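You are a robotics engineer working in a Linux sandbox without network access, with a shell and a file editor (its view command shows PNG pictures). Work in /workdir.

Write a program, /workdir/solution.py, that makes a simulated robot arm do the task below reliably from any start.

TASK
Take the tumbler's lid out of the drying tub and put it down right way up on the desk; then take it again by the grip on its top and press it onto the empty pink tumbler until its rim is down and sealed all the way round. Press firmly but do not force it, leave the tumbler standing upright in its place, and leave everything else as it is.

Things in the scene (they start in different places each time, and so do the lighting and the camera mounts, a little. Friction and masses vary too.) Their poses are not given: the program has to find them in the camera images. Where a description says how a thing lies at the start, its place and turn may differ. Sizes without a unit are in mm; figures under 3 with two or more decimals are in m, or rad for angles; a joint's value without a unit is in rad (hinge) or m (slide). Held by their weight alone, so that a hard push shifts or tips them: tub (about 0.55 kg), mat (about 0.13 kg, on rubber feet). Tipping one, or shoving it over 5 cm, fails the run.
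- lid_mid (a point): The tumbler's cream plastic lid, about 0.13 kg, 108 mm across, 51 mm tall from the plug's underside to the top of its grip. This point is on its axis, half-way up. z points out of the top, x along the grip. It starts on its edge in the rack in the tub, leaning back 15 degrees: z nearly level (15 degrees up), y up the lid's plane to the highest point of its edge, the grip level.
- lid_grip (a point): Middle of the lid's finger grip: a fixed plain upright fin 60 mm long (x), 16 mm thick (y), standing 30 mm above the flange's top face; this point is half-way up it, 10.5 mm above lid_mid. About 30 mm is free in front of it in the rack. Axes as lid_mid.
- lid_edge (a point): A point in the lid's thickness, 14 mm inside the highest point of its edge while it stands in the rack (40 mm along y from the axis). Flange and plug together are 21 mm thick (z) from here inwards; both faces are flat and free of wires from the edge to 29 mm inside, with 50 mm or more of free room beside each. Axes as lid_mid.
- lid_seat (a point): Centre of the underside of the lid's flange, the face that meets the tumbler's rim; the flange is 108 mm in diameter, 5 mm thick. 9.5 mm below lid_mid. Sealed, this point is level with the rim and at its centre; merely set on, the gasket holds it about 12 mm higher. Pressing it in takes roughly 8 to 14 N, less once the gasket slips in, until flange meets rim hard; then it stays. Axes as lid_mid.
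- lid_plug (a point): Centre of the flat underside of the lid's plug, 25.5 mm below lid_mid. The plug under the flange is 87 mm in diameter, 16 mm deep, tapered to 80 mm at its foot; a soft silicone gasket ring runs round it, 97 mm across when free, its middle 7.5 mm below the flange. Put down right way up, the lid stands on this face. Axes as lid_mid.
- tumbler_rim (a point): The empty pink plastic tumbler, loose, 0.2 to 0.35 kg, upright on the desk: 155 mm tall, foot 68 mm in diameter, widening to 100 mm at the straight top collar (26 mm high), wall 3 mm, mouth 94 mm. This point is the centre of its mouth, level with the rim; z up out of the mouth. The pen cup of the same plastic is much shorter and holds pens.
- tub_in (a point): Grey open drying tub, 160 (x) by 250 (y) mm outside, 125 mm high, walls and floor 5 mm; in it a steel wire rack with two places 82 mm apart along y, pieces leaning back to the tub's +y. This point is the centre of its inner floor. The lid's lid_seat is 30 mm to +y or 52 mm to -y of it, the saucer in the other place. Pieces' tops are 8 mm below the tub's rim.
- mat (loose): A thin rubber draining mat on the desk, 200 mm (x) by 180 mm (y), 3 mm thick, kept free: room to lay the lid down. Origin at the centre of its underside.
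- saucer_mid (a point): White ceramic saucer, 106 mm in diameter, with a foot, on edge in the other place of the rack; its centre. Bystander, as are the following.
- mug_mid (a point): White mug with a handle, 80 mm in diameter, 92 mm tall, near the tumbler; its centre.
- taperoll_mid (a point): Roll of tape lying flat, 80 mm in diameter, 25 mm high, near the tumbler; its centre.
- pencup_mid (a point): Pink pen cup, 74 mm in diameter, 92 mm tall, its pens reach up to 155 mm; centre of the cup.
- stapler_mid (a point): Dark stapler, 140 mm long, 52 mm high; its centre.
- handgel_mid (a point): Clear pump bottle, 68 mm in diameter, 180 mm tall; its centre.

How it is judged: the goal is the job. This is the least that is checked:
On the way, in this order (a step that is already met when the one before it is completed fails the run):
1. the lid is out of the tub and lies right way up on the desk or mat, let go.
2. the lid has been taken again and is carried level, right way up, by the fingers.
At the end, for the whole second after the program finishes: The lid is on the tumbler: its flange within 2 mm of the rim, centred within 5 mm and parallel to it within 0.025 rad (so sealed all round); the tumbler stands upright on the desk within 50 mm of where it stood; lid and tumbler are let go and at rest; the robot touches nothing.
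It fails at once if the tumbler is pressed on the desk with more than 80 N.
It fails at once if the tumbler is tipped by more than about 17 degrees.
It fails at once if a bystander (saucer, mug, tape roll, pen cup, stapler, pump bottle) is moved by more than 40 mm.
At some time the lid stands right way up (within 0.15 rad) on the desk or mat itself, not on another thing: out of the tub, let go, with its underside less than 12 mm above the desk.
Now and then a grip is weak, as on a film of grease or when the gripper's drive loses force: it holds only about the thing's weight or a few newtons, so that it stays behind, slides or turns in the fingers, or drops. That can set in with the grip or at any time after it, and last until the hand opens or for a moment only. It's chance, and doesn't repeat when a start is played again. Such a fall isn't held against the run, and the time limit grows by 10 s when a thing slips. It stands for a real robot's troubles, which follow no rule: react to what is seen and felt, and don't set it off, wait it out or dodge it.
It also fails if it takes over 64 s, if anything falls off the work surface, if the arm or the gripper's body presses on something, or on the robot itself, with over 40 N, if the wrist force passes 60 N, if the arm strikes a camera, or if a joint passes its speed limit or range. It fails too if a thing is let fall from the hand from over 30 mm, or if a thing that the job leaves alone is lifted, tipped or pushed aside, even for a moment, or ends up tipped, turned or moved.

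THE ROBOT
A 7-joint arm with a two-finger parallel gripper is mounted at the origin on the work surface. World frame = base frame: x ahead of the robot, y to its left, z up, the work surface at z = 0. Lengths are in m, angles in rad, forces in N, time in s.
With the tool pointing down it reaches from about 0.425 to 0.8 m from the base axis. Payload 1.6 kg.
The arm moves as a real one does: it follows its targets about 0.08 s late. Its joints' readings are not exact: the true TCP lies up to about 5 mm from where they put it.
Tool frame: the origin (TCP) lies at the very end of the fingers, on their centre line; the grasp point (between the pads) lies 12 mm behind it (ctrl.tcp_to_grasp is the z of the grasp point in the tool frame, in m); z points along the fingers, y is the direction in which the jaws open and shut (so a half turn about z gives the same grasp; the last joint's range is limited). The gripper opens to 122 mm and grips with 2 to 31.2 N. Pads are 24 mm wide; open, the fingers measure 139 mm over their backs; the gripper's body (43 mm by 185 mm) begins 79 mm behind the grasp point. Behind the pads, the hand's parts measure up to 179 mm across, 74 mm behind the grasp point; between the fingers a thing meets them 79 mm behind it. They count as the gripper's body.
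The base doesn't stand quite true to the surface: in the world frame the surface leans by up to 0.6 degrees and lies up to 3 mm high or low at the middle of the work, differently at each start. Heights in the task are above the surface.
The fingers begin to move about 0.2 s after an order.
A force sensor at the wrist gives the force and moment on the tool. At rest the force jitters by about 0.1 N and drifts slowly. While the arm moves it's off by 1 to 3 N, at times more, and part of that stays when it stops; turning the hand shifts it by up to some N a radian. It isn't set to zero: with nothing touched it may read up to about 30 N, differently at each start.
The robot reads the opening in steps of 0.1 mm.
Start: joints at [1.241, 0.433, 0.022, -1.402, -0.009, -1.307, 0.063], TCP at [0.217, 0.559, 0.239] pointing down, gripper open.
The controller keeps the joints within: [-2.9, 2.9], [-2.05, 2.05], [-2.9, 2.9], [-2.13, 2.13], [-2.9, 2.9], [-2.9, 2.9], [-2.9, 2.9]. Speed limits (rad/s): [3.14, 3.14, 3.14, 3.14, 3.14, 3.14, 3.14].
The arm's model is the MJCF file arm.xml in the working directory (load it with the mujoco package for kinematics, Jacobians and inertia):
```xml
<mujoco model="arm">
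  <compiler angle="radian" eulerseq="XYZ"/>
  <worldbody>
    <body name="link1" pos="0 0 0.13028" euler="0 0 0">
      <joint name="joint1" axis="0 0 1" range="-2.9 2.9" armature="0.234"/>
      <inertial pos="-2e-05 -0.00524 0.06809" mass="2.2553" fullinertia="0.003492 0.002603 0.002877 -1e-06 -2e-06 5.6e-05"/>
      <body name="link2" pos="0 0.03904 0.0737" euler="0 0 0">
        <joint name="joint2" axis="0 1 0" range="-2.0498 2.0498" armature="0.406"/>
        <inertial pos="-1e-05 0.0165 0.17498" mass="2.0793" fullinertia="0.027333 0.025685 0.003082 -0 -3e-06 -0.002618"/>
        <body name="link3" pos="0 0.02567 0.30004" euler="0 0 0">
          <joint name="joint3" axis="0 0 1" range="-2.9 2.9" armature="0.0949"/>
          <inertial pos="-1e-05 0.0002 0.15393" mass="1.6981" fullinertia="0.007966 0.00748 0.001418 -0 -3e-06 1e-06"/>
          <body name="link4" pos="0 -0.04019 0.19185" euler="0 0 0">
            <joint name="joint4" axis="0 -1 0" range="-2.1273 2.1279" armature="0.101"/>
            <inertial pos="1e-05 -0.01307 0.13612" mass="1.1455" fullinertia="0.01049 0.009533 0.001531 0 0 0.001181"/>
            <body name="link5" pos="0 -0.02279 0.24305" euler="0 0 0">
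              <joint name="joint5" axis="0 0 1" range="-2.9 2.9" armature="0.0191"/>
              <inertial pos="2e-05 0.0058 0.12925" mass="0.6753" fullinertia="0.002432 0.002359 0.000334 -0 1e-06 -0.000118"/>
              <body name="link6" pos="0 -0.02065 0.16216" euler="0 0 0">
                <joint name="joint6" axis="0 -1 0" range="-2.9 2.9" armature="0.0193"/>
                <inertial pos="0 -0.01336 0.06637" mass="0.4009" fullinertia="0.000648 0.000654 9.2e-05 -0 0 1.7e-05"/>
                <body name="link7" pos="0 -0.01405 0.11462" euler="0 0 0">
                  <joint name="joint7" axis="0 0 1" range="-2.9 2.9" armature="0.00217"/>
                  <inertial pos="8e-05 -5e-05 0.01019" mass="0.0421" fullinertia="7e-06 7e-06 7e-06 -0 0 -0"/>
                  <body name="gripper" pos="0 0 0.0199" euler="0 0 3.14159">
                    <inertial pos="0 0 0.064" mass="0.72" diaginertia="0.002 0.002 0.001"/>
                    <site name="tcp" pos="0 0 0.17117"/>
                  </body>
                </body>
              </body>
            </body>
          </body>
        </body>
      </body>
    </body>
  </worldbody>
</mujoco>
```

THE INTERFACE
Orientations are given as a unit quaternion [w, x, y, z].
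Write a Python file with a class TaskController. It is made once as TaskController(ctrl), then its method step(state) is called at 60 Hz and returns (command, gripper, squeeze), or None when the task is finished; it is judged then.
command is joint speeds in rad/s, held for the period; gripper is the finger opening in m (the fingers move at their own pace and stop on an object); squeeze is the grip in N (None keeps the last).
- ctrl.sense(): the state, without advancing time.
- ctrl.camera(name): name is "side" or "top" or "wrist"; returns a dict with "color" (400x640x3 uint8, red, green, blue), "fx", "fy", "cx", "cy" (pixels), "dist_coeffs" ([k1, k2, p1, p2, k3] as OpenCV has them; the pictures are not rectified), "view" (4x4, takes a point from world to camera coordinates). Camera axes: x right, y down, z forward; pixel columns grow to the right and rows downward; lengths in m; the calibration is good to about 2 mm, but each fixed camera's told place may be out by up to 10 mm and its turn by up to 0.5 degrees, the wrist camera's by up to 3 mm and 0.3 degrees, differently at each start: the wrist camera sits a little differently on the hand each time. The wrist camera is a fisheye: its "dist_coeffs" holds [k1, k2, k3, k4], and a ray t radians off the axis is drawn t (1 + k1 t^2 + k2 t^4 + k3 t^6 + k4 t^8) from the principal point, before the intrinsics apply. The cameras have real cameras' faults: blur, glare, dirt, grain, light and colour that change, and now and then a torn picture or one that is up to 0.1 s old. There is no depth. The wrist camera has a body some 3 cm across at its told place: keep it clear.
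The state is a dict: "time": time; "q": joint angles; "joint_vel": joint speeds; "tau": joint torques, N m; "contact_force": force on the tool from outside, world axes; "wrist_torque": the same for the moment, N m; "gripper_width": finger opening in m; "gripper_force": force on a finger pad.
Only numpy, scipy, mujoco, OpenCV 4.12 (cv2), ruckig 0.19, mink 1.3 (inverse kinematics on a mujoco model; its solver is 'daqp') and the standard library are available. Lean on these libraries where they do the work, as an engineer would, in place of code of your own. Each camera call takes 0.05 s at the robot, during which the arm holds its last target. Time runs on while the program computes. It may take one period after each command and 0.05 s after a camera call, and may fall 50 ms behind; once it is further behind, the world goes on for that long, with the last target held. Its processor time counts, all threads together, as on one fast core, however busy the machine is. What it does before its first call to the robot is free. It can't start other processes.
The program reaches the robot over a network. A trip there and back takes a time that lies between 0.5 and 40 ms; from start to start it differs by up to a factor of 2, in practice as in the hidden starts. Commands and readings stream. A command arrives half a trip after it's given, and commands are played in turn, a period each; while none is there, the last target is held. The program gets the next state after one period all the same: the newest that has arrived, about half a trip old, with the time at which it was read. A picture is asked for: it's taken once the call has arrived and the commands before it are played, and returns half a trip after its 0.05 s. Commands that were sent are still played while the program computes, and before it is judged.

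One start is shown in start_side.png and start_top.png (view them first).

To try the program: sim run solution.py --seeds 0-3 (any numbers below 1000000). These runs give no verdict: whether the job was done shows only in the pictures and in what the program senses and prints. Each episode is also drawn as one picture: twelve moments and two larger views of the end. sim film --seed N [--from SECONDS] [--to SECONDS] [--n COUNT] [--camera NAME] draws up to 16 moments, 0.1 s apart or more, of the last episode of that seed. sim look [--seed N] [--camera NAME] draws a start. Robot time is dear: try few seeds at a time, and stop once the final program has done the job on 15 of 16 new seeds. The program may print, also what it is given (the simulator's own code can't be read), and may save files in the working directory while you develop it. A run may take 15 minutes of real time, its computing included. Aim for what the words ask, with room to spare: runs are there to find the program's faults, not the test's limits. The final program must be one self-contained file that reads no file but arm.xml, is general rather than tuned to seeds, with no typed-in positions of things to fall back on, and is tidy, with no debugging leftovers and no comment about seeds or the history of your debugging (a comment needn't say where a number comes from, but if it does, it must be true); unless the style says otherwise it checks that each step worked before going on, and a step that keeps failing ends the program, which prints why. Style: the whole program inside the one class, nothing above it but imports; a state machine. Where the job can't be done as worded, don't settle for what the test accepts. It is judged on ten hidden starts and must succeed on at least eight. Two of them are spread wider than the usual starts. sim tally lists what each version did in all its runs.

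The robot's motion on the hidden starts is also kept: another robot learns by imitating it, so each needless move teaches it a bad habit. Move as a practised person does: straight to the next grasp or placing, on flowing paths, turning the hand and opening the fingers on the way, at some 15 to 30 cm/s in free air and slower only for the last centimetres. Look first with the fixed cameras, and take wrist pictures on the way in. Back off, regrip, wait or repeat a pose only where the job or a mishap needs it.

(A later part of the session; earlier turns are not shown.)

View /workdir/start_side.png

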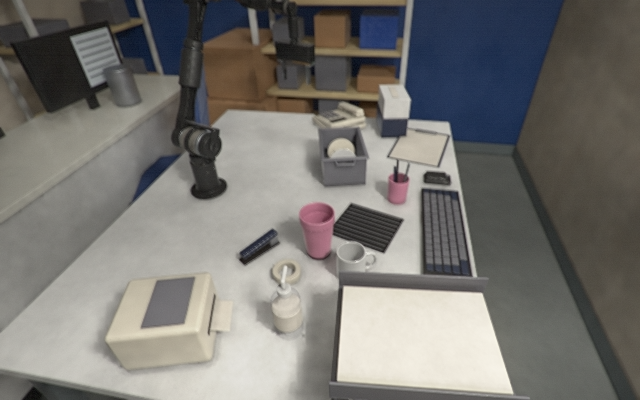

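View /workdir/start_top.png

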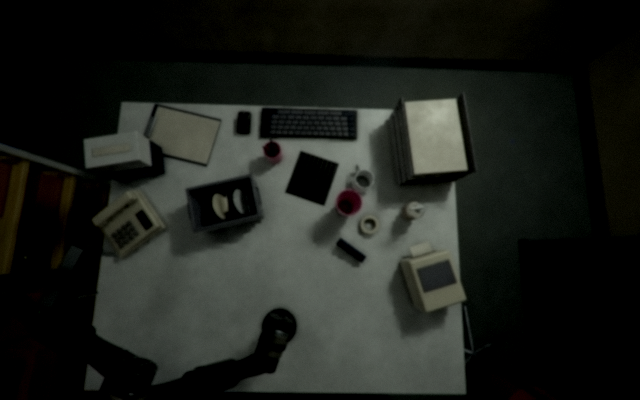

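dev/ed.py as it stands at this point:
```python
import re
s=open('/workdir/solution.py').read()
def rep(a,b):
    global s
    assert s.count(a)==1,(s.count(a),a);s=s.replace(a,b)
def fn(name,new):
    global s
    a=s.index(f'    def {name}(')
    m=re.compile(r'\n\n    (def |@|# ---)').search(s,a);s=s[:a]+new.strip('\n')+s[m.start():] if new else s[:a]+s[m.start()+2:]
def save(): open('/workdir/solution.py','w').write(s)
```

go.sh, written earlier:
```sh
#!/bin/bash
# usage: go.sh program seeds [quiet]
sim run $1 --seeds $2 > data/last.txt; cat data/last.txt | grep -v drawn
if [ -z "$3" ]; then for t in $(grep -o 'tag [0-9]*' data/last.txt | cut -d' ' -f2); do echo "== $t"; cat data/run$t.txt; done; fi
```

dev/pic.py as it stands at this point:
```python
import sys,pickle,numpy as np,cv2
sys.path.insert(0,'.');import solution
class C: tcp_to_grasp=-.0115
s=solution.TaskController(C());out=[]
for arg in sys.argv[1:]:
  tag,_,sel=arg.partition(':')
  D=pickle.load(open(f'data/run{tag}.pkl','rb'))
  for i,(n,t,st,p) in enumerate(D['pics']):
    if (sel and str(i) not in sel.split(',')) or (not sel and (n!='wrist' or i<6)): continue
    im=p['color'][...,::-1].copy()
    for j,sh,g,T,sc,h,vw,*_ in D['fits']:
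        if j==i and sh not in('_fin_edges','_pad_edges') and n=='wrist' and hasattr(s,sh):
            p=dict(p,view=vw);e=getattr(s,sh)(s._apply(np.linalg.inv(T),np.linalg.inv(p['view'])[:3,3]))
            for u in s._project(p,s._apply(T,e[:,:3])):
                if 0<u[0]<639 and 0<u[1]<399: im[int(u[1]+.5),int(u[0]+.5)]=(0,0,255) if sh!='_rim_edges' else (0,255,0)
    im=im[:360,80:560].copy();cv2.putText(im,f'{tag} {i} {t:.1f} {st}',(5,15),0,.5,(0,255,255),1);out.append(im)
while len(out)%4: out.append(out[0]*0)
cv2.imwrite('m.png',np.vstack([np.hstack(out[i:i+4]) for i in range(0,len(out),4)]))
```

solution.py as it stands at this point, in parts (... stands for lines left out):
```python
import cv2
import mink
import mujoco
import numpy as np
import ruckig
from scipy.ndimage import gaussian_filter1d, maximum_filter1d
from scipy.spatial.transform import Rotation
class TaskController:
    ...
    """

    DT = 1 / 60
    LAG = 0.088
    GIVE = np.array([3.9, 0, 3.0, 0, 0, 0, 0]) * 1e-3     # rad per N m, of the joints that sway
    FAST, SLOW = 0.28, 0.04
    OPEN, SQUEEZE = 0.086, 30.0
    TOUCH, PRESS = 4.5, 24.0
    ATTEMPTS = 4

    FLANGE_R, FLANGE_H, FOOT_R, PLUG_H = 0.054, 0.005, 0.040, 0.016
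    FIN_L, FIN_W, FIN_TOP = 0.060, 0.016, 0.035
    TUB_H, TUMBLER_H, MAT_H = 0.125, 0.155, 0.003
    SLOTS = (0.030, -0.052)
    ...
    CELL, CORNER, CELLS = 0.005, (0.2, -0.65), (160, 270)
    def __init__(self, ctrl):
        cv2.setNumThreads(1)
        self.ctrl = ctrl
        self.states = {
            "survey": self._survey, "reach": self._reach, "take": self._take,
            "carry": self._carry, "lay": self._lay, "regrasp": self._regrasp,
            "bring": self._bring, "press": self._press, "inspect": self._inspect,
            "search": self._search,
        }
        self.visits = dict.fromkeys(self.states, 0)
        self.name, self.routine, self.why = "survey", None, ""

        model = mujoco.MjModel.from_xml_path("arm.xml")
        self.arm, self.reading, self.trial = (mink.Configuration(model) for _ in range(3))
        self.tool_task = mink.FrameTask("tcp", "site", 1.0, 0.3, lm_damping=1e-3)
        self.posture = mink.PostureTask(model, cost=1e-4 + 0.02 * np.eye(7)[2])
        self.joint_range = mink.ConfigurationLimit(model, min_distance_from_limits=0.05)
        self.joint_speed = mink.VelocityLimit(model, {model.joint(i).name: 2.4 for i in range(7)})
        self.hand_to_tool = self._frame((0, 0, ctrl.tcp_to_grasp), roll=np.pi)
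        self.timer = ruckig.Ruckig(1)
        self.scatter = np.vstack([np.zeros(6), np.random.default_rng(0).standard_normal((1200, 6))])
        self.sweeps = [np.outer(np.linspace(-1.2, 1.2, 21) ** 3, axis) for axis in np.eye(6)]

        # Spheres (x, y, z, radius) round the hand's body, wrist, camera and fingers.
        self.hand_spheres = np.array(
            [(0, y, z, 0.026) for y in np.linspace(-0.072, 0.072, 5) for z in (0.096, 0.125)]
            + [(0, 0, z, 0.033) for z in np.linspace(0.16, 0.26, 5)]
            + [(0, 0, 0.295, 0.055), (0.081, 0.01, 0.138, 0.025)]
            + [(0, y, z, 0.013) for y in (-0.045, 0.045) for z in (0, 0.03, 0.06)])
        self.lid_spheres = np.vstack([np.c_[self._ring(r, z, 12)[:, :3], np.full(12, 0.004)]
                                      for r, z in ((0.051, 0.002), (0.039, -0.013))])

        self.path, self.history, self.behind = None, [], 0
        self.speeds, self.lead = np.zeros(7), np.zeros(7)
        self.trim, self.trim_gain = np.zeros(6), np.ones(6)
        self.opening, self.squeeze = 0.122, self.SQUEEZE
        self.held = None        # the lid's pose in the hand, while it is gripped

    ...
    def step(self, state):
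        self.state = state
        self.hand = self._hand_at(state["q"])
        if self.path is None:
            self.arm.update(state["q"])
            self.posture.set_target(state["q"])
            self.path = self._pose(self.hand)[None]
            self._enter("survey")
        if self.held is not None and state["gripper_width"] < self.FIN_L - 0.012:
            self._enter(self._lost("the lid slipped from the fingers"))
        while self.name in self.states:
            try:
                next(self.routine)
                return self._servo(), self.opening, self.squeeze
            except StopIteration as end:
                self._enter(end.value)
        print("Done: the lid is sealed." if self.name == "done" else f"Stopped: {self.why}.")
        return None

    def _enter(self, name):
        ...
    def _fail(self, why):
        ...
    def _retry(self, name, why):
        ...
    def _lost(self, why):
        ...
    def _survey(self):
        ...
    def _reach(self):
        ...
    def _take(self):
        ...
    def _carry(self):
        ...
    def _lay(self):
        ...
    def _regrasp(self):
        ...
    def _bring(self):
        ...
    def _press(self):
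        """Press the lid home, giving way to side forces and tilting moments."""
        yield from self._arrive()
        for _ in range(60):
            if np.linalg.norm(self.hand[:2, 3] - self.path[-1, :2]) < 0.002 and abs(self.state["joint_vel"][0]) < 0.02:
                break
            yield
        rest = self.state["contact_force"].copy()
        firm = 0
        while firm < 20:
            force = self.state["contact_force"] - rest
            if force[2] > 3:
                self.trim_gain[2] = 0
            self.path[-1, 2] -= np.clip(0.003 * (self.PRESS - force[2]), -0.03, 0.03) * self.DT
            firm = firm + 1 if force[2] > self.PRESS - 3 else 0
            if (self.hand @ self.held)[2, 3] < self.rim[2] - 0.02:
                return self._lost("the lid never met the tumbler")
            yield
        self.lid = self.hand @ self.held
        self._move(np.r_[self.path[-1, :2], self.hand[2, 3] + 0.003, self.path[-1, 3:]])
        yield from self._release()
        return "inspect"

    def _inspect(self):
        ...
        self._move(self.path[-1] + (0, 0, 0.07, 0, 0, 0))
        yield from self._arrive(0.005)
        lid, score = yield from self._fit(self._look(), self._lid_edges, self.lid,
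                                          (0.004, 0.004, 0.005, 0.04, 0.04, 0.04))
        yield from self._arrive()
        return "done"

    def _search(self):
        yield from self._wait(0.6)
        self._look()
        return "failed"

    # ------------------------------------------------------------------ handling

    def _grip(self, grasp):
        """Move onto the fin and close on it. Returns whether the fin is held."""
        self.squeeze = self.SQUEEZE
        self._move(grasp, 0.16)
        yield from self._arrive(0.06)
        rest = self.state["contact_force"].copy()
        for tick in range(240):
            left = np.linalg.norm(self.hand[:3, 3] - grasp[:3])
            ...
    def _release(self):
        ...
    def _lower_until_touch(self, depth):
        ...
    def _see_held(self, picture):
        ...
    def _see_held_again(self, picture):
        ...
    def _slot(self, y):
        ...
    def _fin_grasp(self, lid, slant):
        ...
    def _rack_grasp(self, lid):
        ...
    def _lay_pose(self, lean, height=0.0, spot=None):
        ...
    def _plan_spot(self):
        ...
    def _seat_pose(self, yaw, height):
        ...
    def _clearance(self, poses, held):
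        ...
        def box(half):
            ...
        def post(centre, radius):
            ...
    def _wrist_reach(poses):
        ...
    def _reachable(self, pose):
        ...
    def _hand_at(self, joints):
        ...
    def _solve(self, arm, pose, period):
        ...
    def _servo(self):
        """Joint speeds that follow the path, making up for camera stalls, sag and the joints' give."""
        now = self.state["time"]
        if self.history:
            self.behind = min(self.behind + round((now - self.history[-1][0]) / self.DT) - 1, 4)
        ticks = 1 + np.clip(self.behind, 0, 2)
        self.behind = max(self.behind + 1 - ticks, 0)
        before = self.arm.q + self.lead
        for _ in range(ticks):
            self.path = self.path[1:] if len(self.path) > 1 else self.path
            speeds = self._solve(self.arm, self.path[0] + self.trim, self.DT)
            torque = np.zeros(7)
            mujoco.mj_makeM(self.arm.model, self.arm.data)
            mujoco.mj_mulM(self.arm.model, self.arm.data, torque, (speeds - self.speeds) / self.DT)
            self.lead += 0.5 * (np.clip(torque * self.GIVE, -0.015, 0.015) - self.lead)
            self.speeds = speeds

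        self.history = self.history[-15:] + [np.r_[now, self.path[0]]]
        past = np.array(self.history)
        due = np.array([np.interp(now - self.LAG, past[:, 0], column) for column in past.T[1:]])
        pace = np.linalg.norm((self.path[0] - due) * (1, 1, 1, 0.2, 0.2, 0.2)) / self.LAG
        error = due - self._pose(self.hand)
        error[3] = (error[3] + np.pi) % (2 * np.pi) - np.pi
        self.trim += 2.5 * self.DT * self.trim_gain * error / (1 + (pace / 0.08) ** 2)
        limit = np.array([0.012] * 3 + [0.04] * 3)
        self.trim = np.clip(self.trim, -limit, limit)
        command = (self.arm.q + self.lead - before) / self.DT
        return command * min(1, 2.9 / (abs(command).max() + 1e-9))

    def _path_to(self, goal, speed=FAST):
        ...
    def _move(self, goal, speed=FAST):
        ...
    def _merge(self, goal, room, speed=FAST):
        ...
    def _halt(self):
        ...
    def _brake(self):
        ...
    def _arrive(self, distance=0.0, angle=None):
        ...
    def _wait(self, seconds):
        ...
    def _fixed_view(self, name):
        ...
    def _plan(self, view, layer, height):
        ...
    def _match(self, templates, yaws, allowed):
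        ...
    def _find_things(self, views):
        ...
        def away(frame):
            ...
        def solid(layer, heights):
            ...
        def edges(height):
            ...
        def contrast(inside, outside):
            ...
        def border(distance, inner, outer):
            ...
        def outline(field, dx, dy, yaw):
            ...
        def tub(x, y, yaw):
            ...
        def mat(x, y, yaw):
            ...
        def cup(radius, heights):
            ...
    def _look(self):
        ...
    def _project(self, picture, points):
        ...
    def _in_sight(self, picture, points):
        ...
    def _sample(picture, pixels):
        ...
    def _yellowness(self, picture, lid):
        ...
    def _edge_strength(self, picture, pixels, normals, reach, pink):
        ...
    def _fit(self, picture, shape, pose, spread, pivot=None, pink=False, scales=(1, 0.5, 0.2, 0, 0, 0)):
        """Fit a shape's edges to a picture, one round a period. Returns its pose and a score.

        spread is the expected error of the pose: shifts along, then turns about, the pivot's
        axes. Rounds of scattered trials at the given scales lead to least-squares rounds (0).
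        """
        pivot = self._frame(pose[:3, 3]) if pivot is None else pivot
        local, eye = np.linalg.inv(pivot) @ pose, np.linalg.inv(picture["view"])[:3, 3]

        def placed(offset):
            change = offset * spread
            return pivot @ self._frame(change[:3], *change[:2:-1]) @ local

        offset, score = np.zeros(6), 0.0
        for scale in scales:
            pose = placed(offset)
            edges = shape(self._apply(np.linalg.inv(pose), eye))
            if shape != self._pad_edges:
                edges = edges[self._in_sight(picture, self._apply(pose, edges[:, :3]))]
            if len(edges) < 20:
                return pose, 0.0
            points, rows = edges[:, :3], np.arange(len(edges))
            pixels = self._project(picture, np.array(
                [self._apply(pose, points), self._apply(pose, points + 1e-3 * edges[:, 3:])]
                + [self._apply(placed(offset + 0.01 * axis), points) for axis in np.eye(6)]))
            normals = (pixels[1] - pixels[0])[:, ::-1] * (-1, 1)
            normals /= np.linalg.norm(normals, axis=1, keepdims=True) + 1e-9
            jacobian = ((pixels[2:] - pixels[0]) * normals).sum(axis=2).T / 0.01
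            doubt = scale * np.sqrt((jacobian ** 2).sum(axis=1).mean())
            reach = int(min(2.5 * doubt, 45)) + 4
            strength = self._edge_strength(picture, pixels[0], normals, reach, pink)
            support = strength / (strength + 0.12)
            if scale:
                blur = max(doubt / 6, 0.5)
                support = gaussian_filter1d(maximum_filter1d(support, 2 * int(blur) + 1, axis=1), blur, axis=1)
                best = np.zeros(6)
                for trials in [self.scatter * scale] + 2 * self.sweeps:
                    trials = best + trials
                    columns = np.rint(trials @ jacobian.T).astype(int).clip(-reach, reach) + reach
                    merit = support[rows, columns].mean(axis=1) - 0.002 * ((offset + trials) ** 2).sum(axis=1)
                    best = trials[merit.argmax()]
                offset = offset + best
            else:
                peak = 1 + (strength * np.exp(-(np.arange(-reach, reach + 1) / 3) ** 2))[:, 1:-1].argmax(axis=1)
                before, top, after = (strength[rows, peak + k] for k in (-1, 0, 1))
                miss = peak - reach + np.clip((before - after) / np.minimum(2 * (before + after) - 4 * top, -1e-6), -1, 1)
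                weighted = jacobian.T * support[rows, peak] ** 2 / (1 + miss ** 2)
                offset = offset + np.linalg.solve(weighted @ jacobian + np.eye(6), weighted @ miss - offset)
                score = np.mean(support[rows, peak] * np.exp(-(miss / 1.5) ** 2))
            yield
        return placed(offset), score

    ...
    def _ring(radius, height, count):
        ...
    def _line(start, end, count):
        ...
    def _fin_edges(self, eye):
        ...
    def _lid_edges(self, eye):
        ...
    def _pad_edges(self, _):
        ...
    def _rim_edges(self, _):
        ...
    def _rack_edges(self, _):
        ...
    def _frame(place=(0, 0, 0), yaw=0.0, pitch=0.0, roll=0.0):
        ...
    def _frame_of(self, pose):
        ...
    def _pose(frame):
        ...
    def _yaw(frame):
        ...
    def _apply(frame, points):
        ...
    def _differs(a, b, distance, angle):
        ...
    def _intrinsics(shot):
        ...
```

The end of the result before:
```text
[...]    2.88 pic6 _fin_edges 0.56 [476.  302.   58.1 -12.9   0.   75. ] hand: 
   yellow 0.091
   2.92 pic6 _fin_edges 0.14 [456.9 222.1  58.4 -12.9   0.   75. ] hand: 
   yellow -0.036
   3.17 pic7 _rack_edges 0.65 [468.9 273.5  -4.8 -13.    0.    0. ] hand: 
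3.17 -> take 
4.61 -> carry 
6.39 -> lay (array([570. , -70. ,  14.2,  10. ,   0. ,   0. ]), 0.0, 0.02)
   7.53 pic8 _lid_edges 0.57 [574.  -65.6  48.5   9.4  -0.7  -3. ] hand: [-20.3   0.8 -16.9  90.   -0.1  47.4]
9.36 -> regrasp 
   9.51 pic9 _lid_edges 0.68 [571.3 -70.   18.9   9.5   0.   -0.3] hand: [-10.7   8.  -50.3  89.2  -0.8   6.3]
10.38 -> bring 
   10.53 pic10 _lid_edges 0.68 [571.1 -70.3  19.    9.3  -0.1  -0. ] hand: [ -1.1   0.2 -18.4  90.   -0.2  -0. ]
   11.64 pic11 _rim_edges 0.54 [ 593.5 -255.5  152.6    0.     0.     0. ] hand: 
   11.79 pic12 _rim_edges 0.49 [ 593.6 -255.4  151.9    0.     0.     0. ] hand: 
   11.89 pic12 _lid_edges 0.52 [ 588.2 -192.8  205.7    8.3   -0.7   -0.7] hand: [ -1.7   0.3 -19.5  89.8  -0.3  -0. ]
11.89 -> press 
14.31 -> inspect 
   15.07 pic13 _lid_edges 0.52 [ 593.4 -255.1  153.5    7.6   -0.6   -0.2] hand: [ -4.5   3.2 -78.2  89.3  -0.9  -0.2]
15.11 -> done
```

```bash
cd /workdir; cat > dev/plot.py <<'E'
import sys,pickle,numpy as np,cv2
out=[]
for tag in sys.argv[1:]:
    D=pickle.load(open(f'data/run{tag}.pkl','rb'));L=D['log'];t=np.array([l['time'] for l in L]);W=1900/max(t[-1],17)
    g=lambda k:np.array([l[k] for l in L]);ref,pose,F=g('ref'),g('pose'),g('contact_force');F=F-F[5]
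    e=pose-np.array([np.interp(t-.088,t,c) for c in ref.T]).T
    v=np.linalg.norm(pose[4:,:3]-pose[:-4,:3],axis=1)/(t[4:]-t[:-4]+1e-9);v=np.r_[0,0,v,0,0]
    im=np.full((430,1900,3),255,np.uint8);C=[(0,0,255),(0,160,0),(255,0,0)]
    def pl(y,y0,k,c): cv2.polylines(im,[np.c_[t*W,y0-y*k].astype(np.int32)],False,c,1,cv2.LINE_AA)
    for y in(50,75,100,270,230,190,420,330): cv2.line(im,(0,y),(1900,y),(215,215,215))
    for i in range(3): pl(e[:,i],75,5000,C[i]);pl(F[:,i],270,4,C[i])
    pl(v,420,300,(0,0,0));pl(g('gripper_width'),420,800,(200,0,200));pl(pose[:,2],420,400,(255,150,0))
    n=g('name')
    for i in np.where(n[1:]!=n[:-1])[0]: cv2.line(im,(int(t[i]*W),0),(int(t[i]*W),430),(150,150,150));cv2.putText(im,f'{n[i+1]} {t[i]:.1f}',(int(t[i]*W)+2,12),0,.45,(0,0,0))
    for p in D['pics']: cv2.circle(im,(int(p[1]*W),140),3,(0,0,0),-1)
    cv2.putText(im,tag,(5,300),0,.6,(0,0,0));out.append(im)
cv2.imwrite('m.png',np.vstack(out))
E
python dev/plot.py 14310 15160 22567 14784
```

View /workdir/m.png

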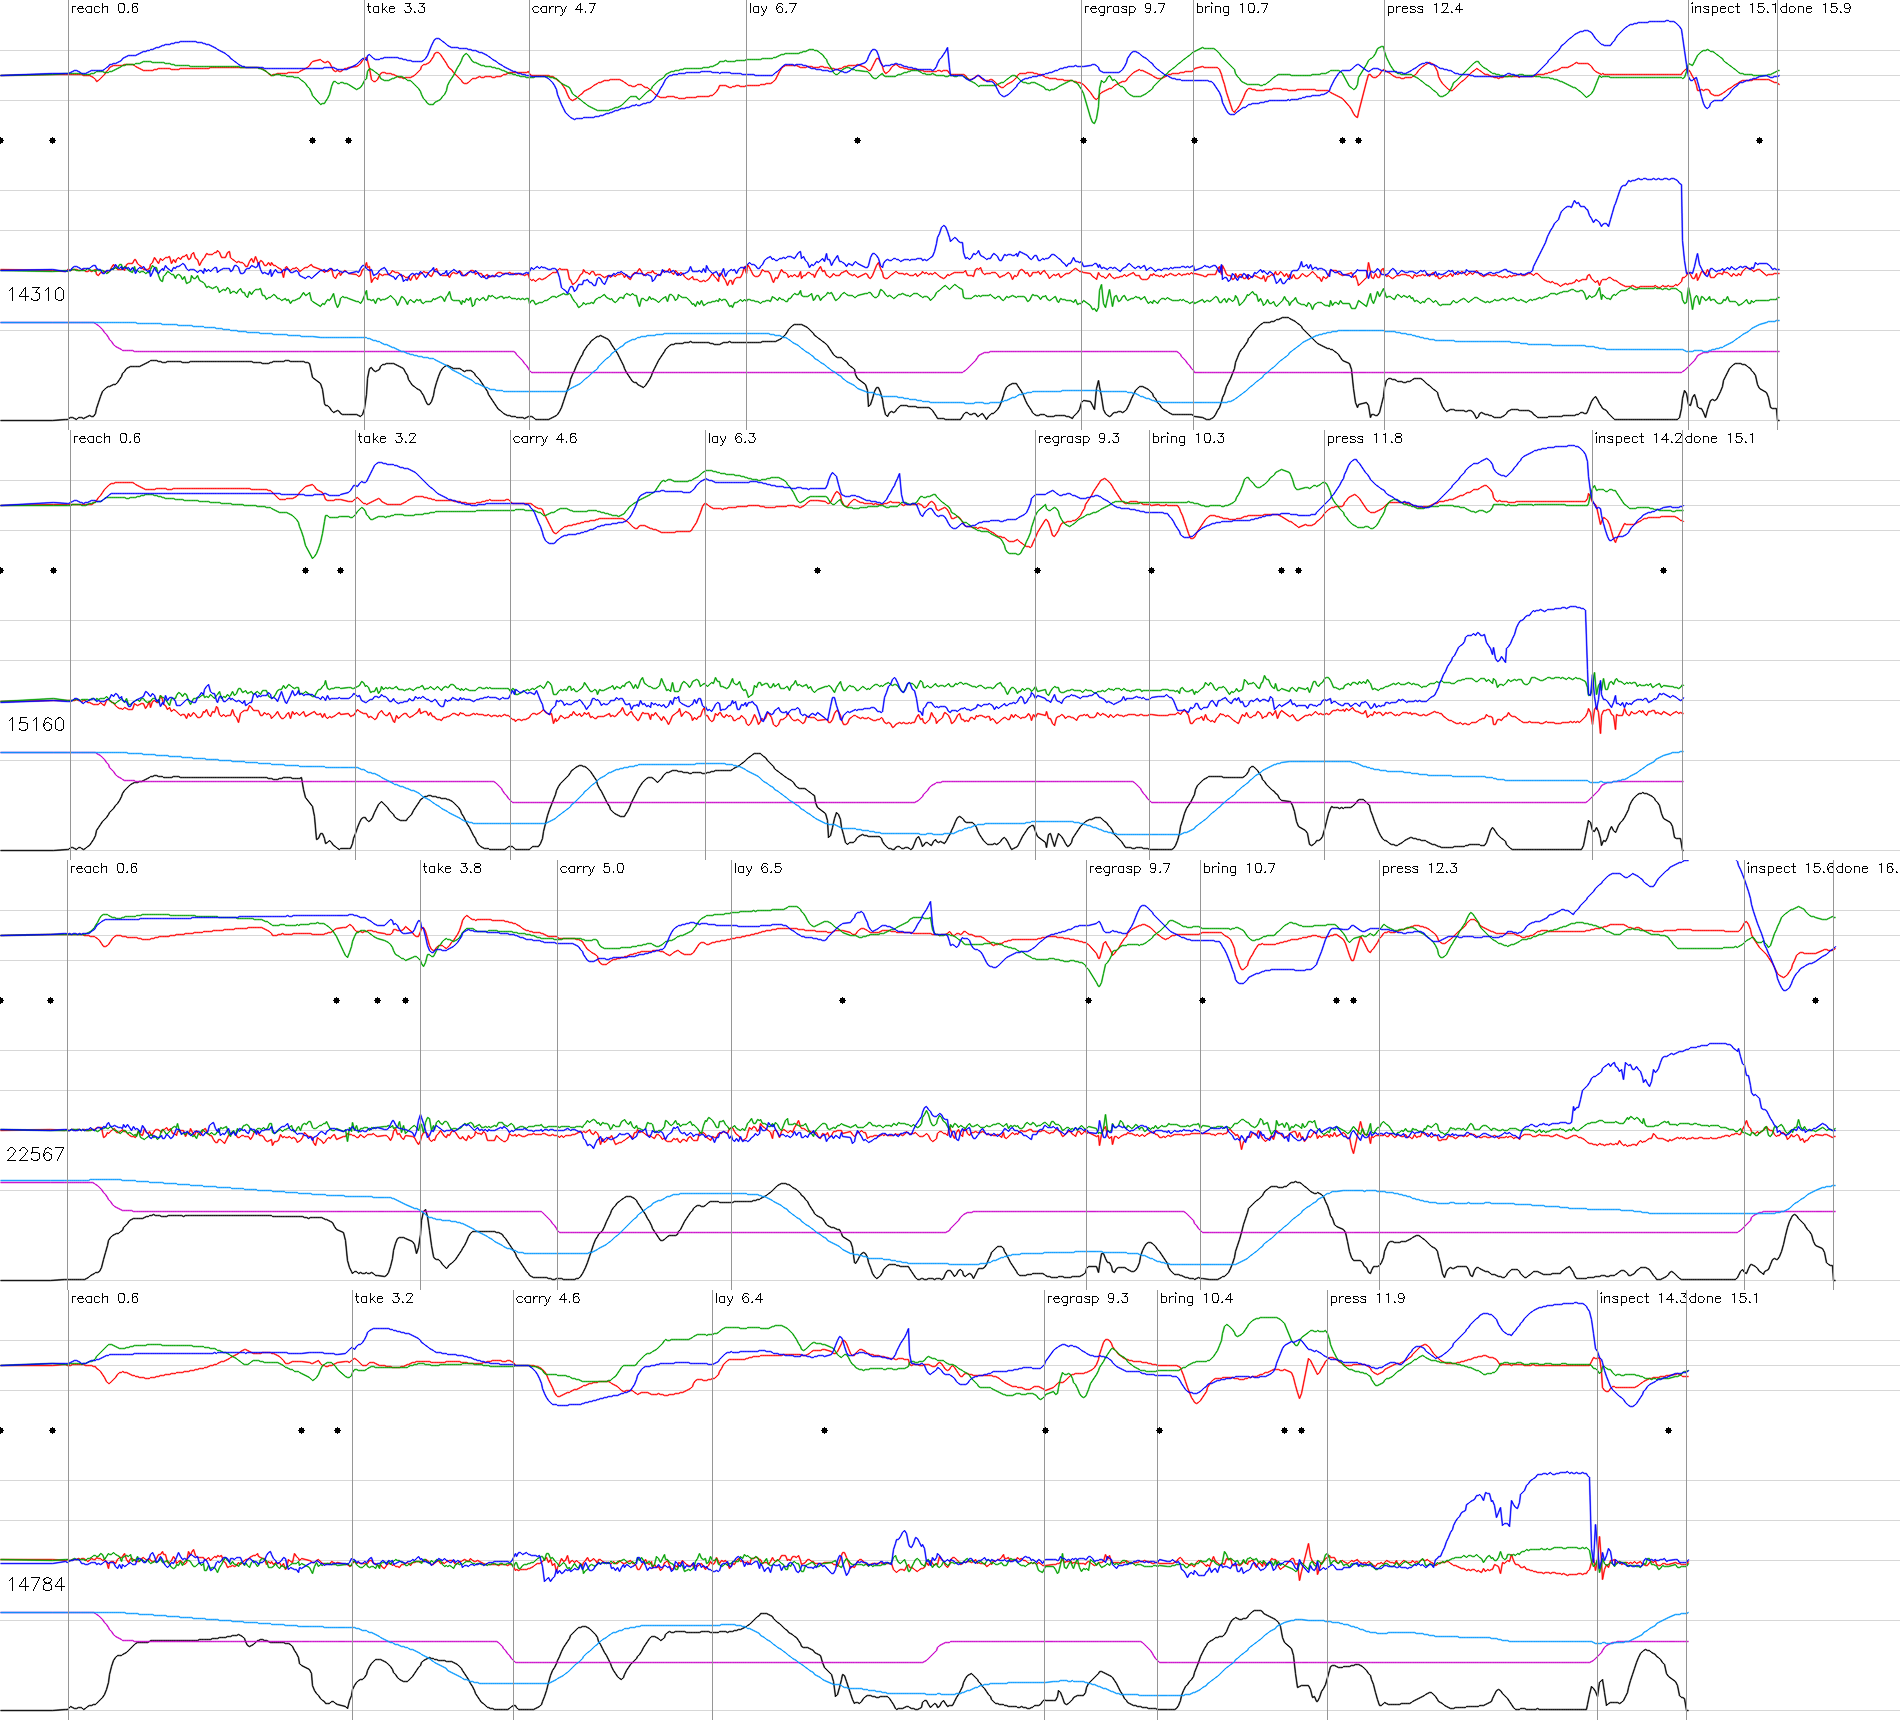

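```bash
cd /workdir; python - <<'E'
import sys;sys.path.insert(0,'dev')
from ed import *
rep('''        ticks = 1 + np.clip(self.behind, 0, 2)
        self.behind = max(self.behind + 1 - ticks, 0)
        before = self.arm.q + self.lead
''','''        ticks = 2 if self.behind > 0 else 1
        self.behind = max(self.behind - 1, 0)
''')
rep('''        command = (self.arm.q + self.lead - before) / self.DT
        return command * min(1, 2.9 / (abs(command).max() + 1e-9))
''','''        command = (self.arm.q + self.lead - self.sent) / self.DT
        command *= min(1, 2.0 / (abs(command).max() + 1e-9))
        self.sent += command * self.DT
        return command
''')
rep('''            self.posture.set_target(state["q"])
''','''            self.posture.set_target(state["q"])
            self.sent = np.array(state["q"])
''')
rep('.name: 2.4 for','.name: 2.0 for')
rep('TOUCH, PRESS = 4.5, 24.0','TOUCH, PRESS = 4.5, 28.0')
rep('''        self._move(np.r_[self.path[-1, :2], self.hand[2, 3] + 0.003, self.path[-1, 3:]])
''','''        self._move(np.r_[self.path[-1, :2], self.hand[2, 3] + 0.005, self.path[-1, 3:]])
        yield from self._wait(0.17)
''')
rep('np.clip(0.003 * (self.PRESS - force[2]), -0.03, 0.03)','np.clip(0.004 * (self.PRESS - force[2]), -0.035, 0.035)')
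rep('while firm < 20','while firm < 15')
rep('''        for scale in scales:
''','''        for count, scale in enumerate(scales):
''')
rep('''(miss / 1.5) ** 2))
            yield
''','''(miss / 1.5) ** 2))
            if count % 3 == 1:
                yield
''')
fn('_search','''
    def _search(self):
        self.opening = self.OPEN
        yield from self._wait(0.3)
        self._move(np.r_[self.path[-1, :2], 0.26, self.path[-1, 3], 0, 0])
        yield from self._arrive()
        yield from self._wait(0.6)
        self._look()
        return "failed"
''')
save()
E
dev/go.sh dev/rec.py 5-16 q
```

```text
seed 5: ran (16.02 s, 0.25 s of it while the program computed)
  peaks (forces smoothed over 0.04 s; joint_speed as a share of its limit): {'wrist_N': 28.57, 'joint_speed': 0.59}
  printed:
    Done: the lid is sealed.
    tag 15271 t 14.725
seed 6: ran (11.59 s, 0.25 s of it while the program computed)
  peaks (forces smoothed over 0.04 s; joint_speed as a share of its limit): {'wrist_N': 5.83, 'joint_speed': 0.55}
  printed:
    8.2 s: the lid isn't standing where it was put
    Stopped: the lid isn't standing where it was put.
    tag 14643 t 10.2417
seed 7: ran (15.77 s, 0.24 s of it while the program computed)
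  peaks (forces smoothed over 0.04 s; joint_speed as a share of its limit): {'wrist_N': 25.62, 'joint_speed': 0.61}
  printed:
    Done: the lid is sealed.
    tag 23502 t 14.4667
seed 8: ran (12.82 s, 0.25 s of it while the program computed)
  peaks (forces smoothed over 0.04 s; joint_speed as a share of its limit): {'wrist_N': 5.36, 'joint_speed': 0.67}
  printed:
    9.5 s: the lid slipped from the fingers
    Stopped: the lid slipped from the fingers.
    tag 22117 t 11.475
seed 9: ran (15.5 s, 0.24 s of it while the program computed)
  peaks (forces smoothed over 0.04 s; joint_speed as a share of its limit): {'wrist_N': 26.85, 'joint_speed': 0.66}
  printed:
    Done: the lid is sealed.
    tag 20223 t 14.2
seed 10: ran (12.92 s, 0.23 s of it while the program computed)
  peaks (forces smoothed over 0.04 s; joint_speed as a share of its limit): {'wrist_N': 6.0, 'joint_speed': 0.65}
  printed:
    9.6 s: the lid slipped from the fingers
    Stopped: the lid slipped from the fingers.
    tag 12089 t 11.575
seed 11: ran (16.06 s, 0.24 s of it while the program computed)
  peaks (forces smoothed over 0.04 s; joint_speed as a share of its limit): {'wrist_N': 28.35, 'joint_speed': 0.54}
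  printed:
    Done: the lid is sealed.
    tag 14650 t 14.7583
seed 12: ran (15.34 s, 0.25 s of it while the program computed)
  peaks (forces smoothed over 0.04 s; joint_speed as a share of its limit): {'wrist_N': 26.47, 'joint_speed': 0.5}
  printed:
    Done: the lid is sealed.
    tag 16280 t 14.0417
seed 13: ran (16.4 s, 0.26 s of it while the program computed)
  peaks (forces smoothed over 0.04 s; joint_speed as a share of its limit): {'wrist_N': 26.95, 'joint_speed': 0.7}
  printed:
    Done: the lid is sealed.
    tag 12660 t 15.1
seed 14: ran (16.39 s, 0.27 s of it while the program computed)
  peaks (forces smoothed over 0.04 s; joint_speed as a share of its limit): {'wrist_N': 28.83, 'joint_speed': 0.65}
  printed:
    Done: the lid is sealed.
    tag 14880 t 15.0917
seed 15: ran (17.24 s, 0.26 s of it while the program computed)
  peaks (forces smoothed over 0.04 s; joint_speed as a share of its limit): {'wrist_N': 27.34, 'joint_speed': 0.57}
  printed:
    Done: the lid is sealed.
    tag 15834 t 15.9417
seed 16: ran (15.33 s, 0.24 s of it while the program computed)
  peaks (forces smoothed over 0.04 s; joint_speed as a share of its limit): {'wrist_N': 26.65, 'joint_speed': 0.66}
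  printed:
    Done: the lid is sealed.
    tag 21067 t 14.0333
12 run
```

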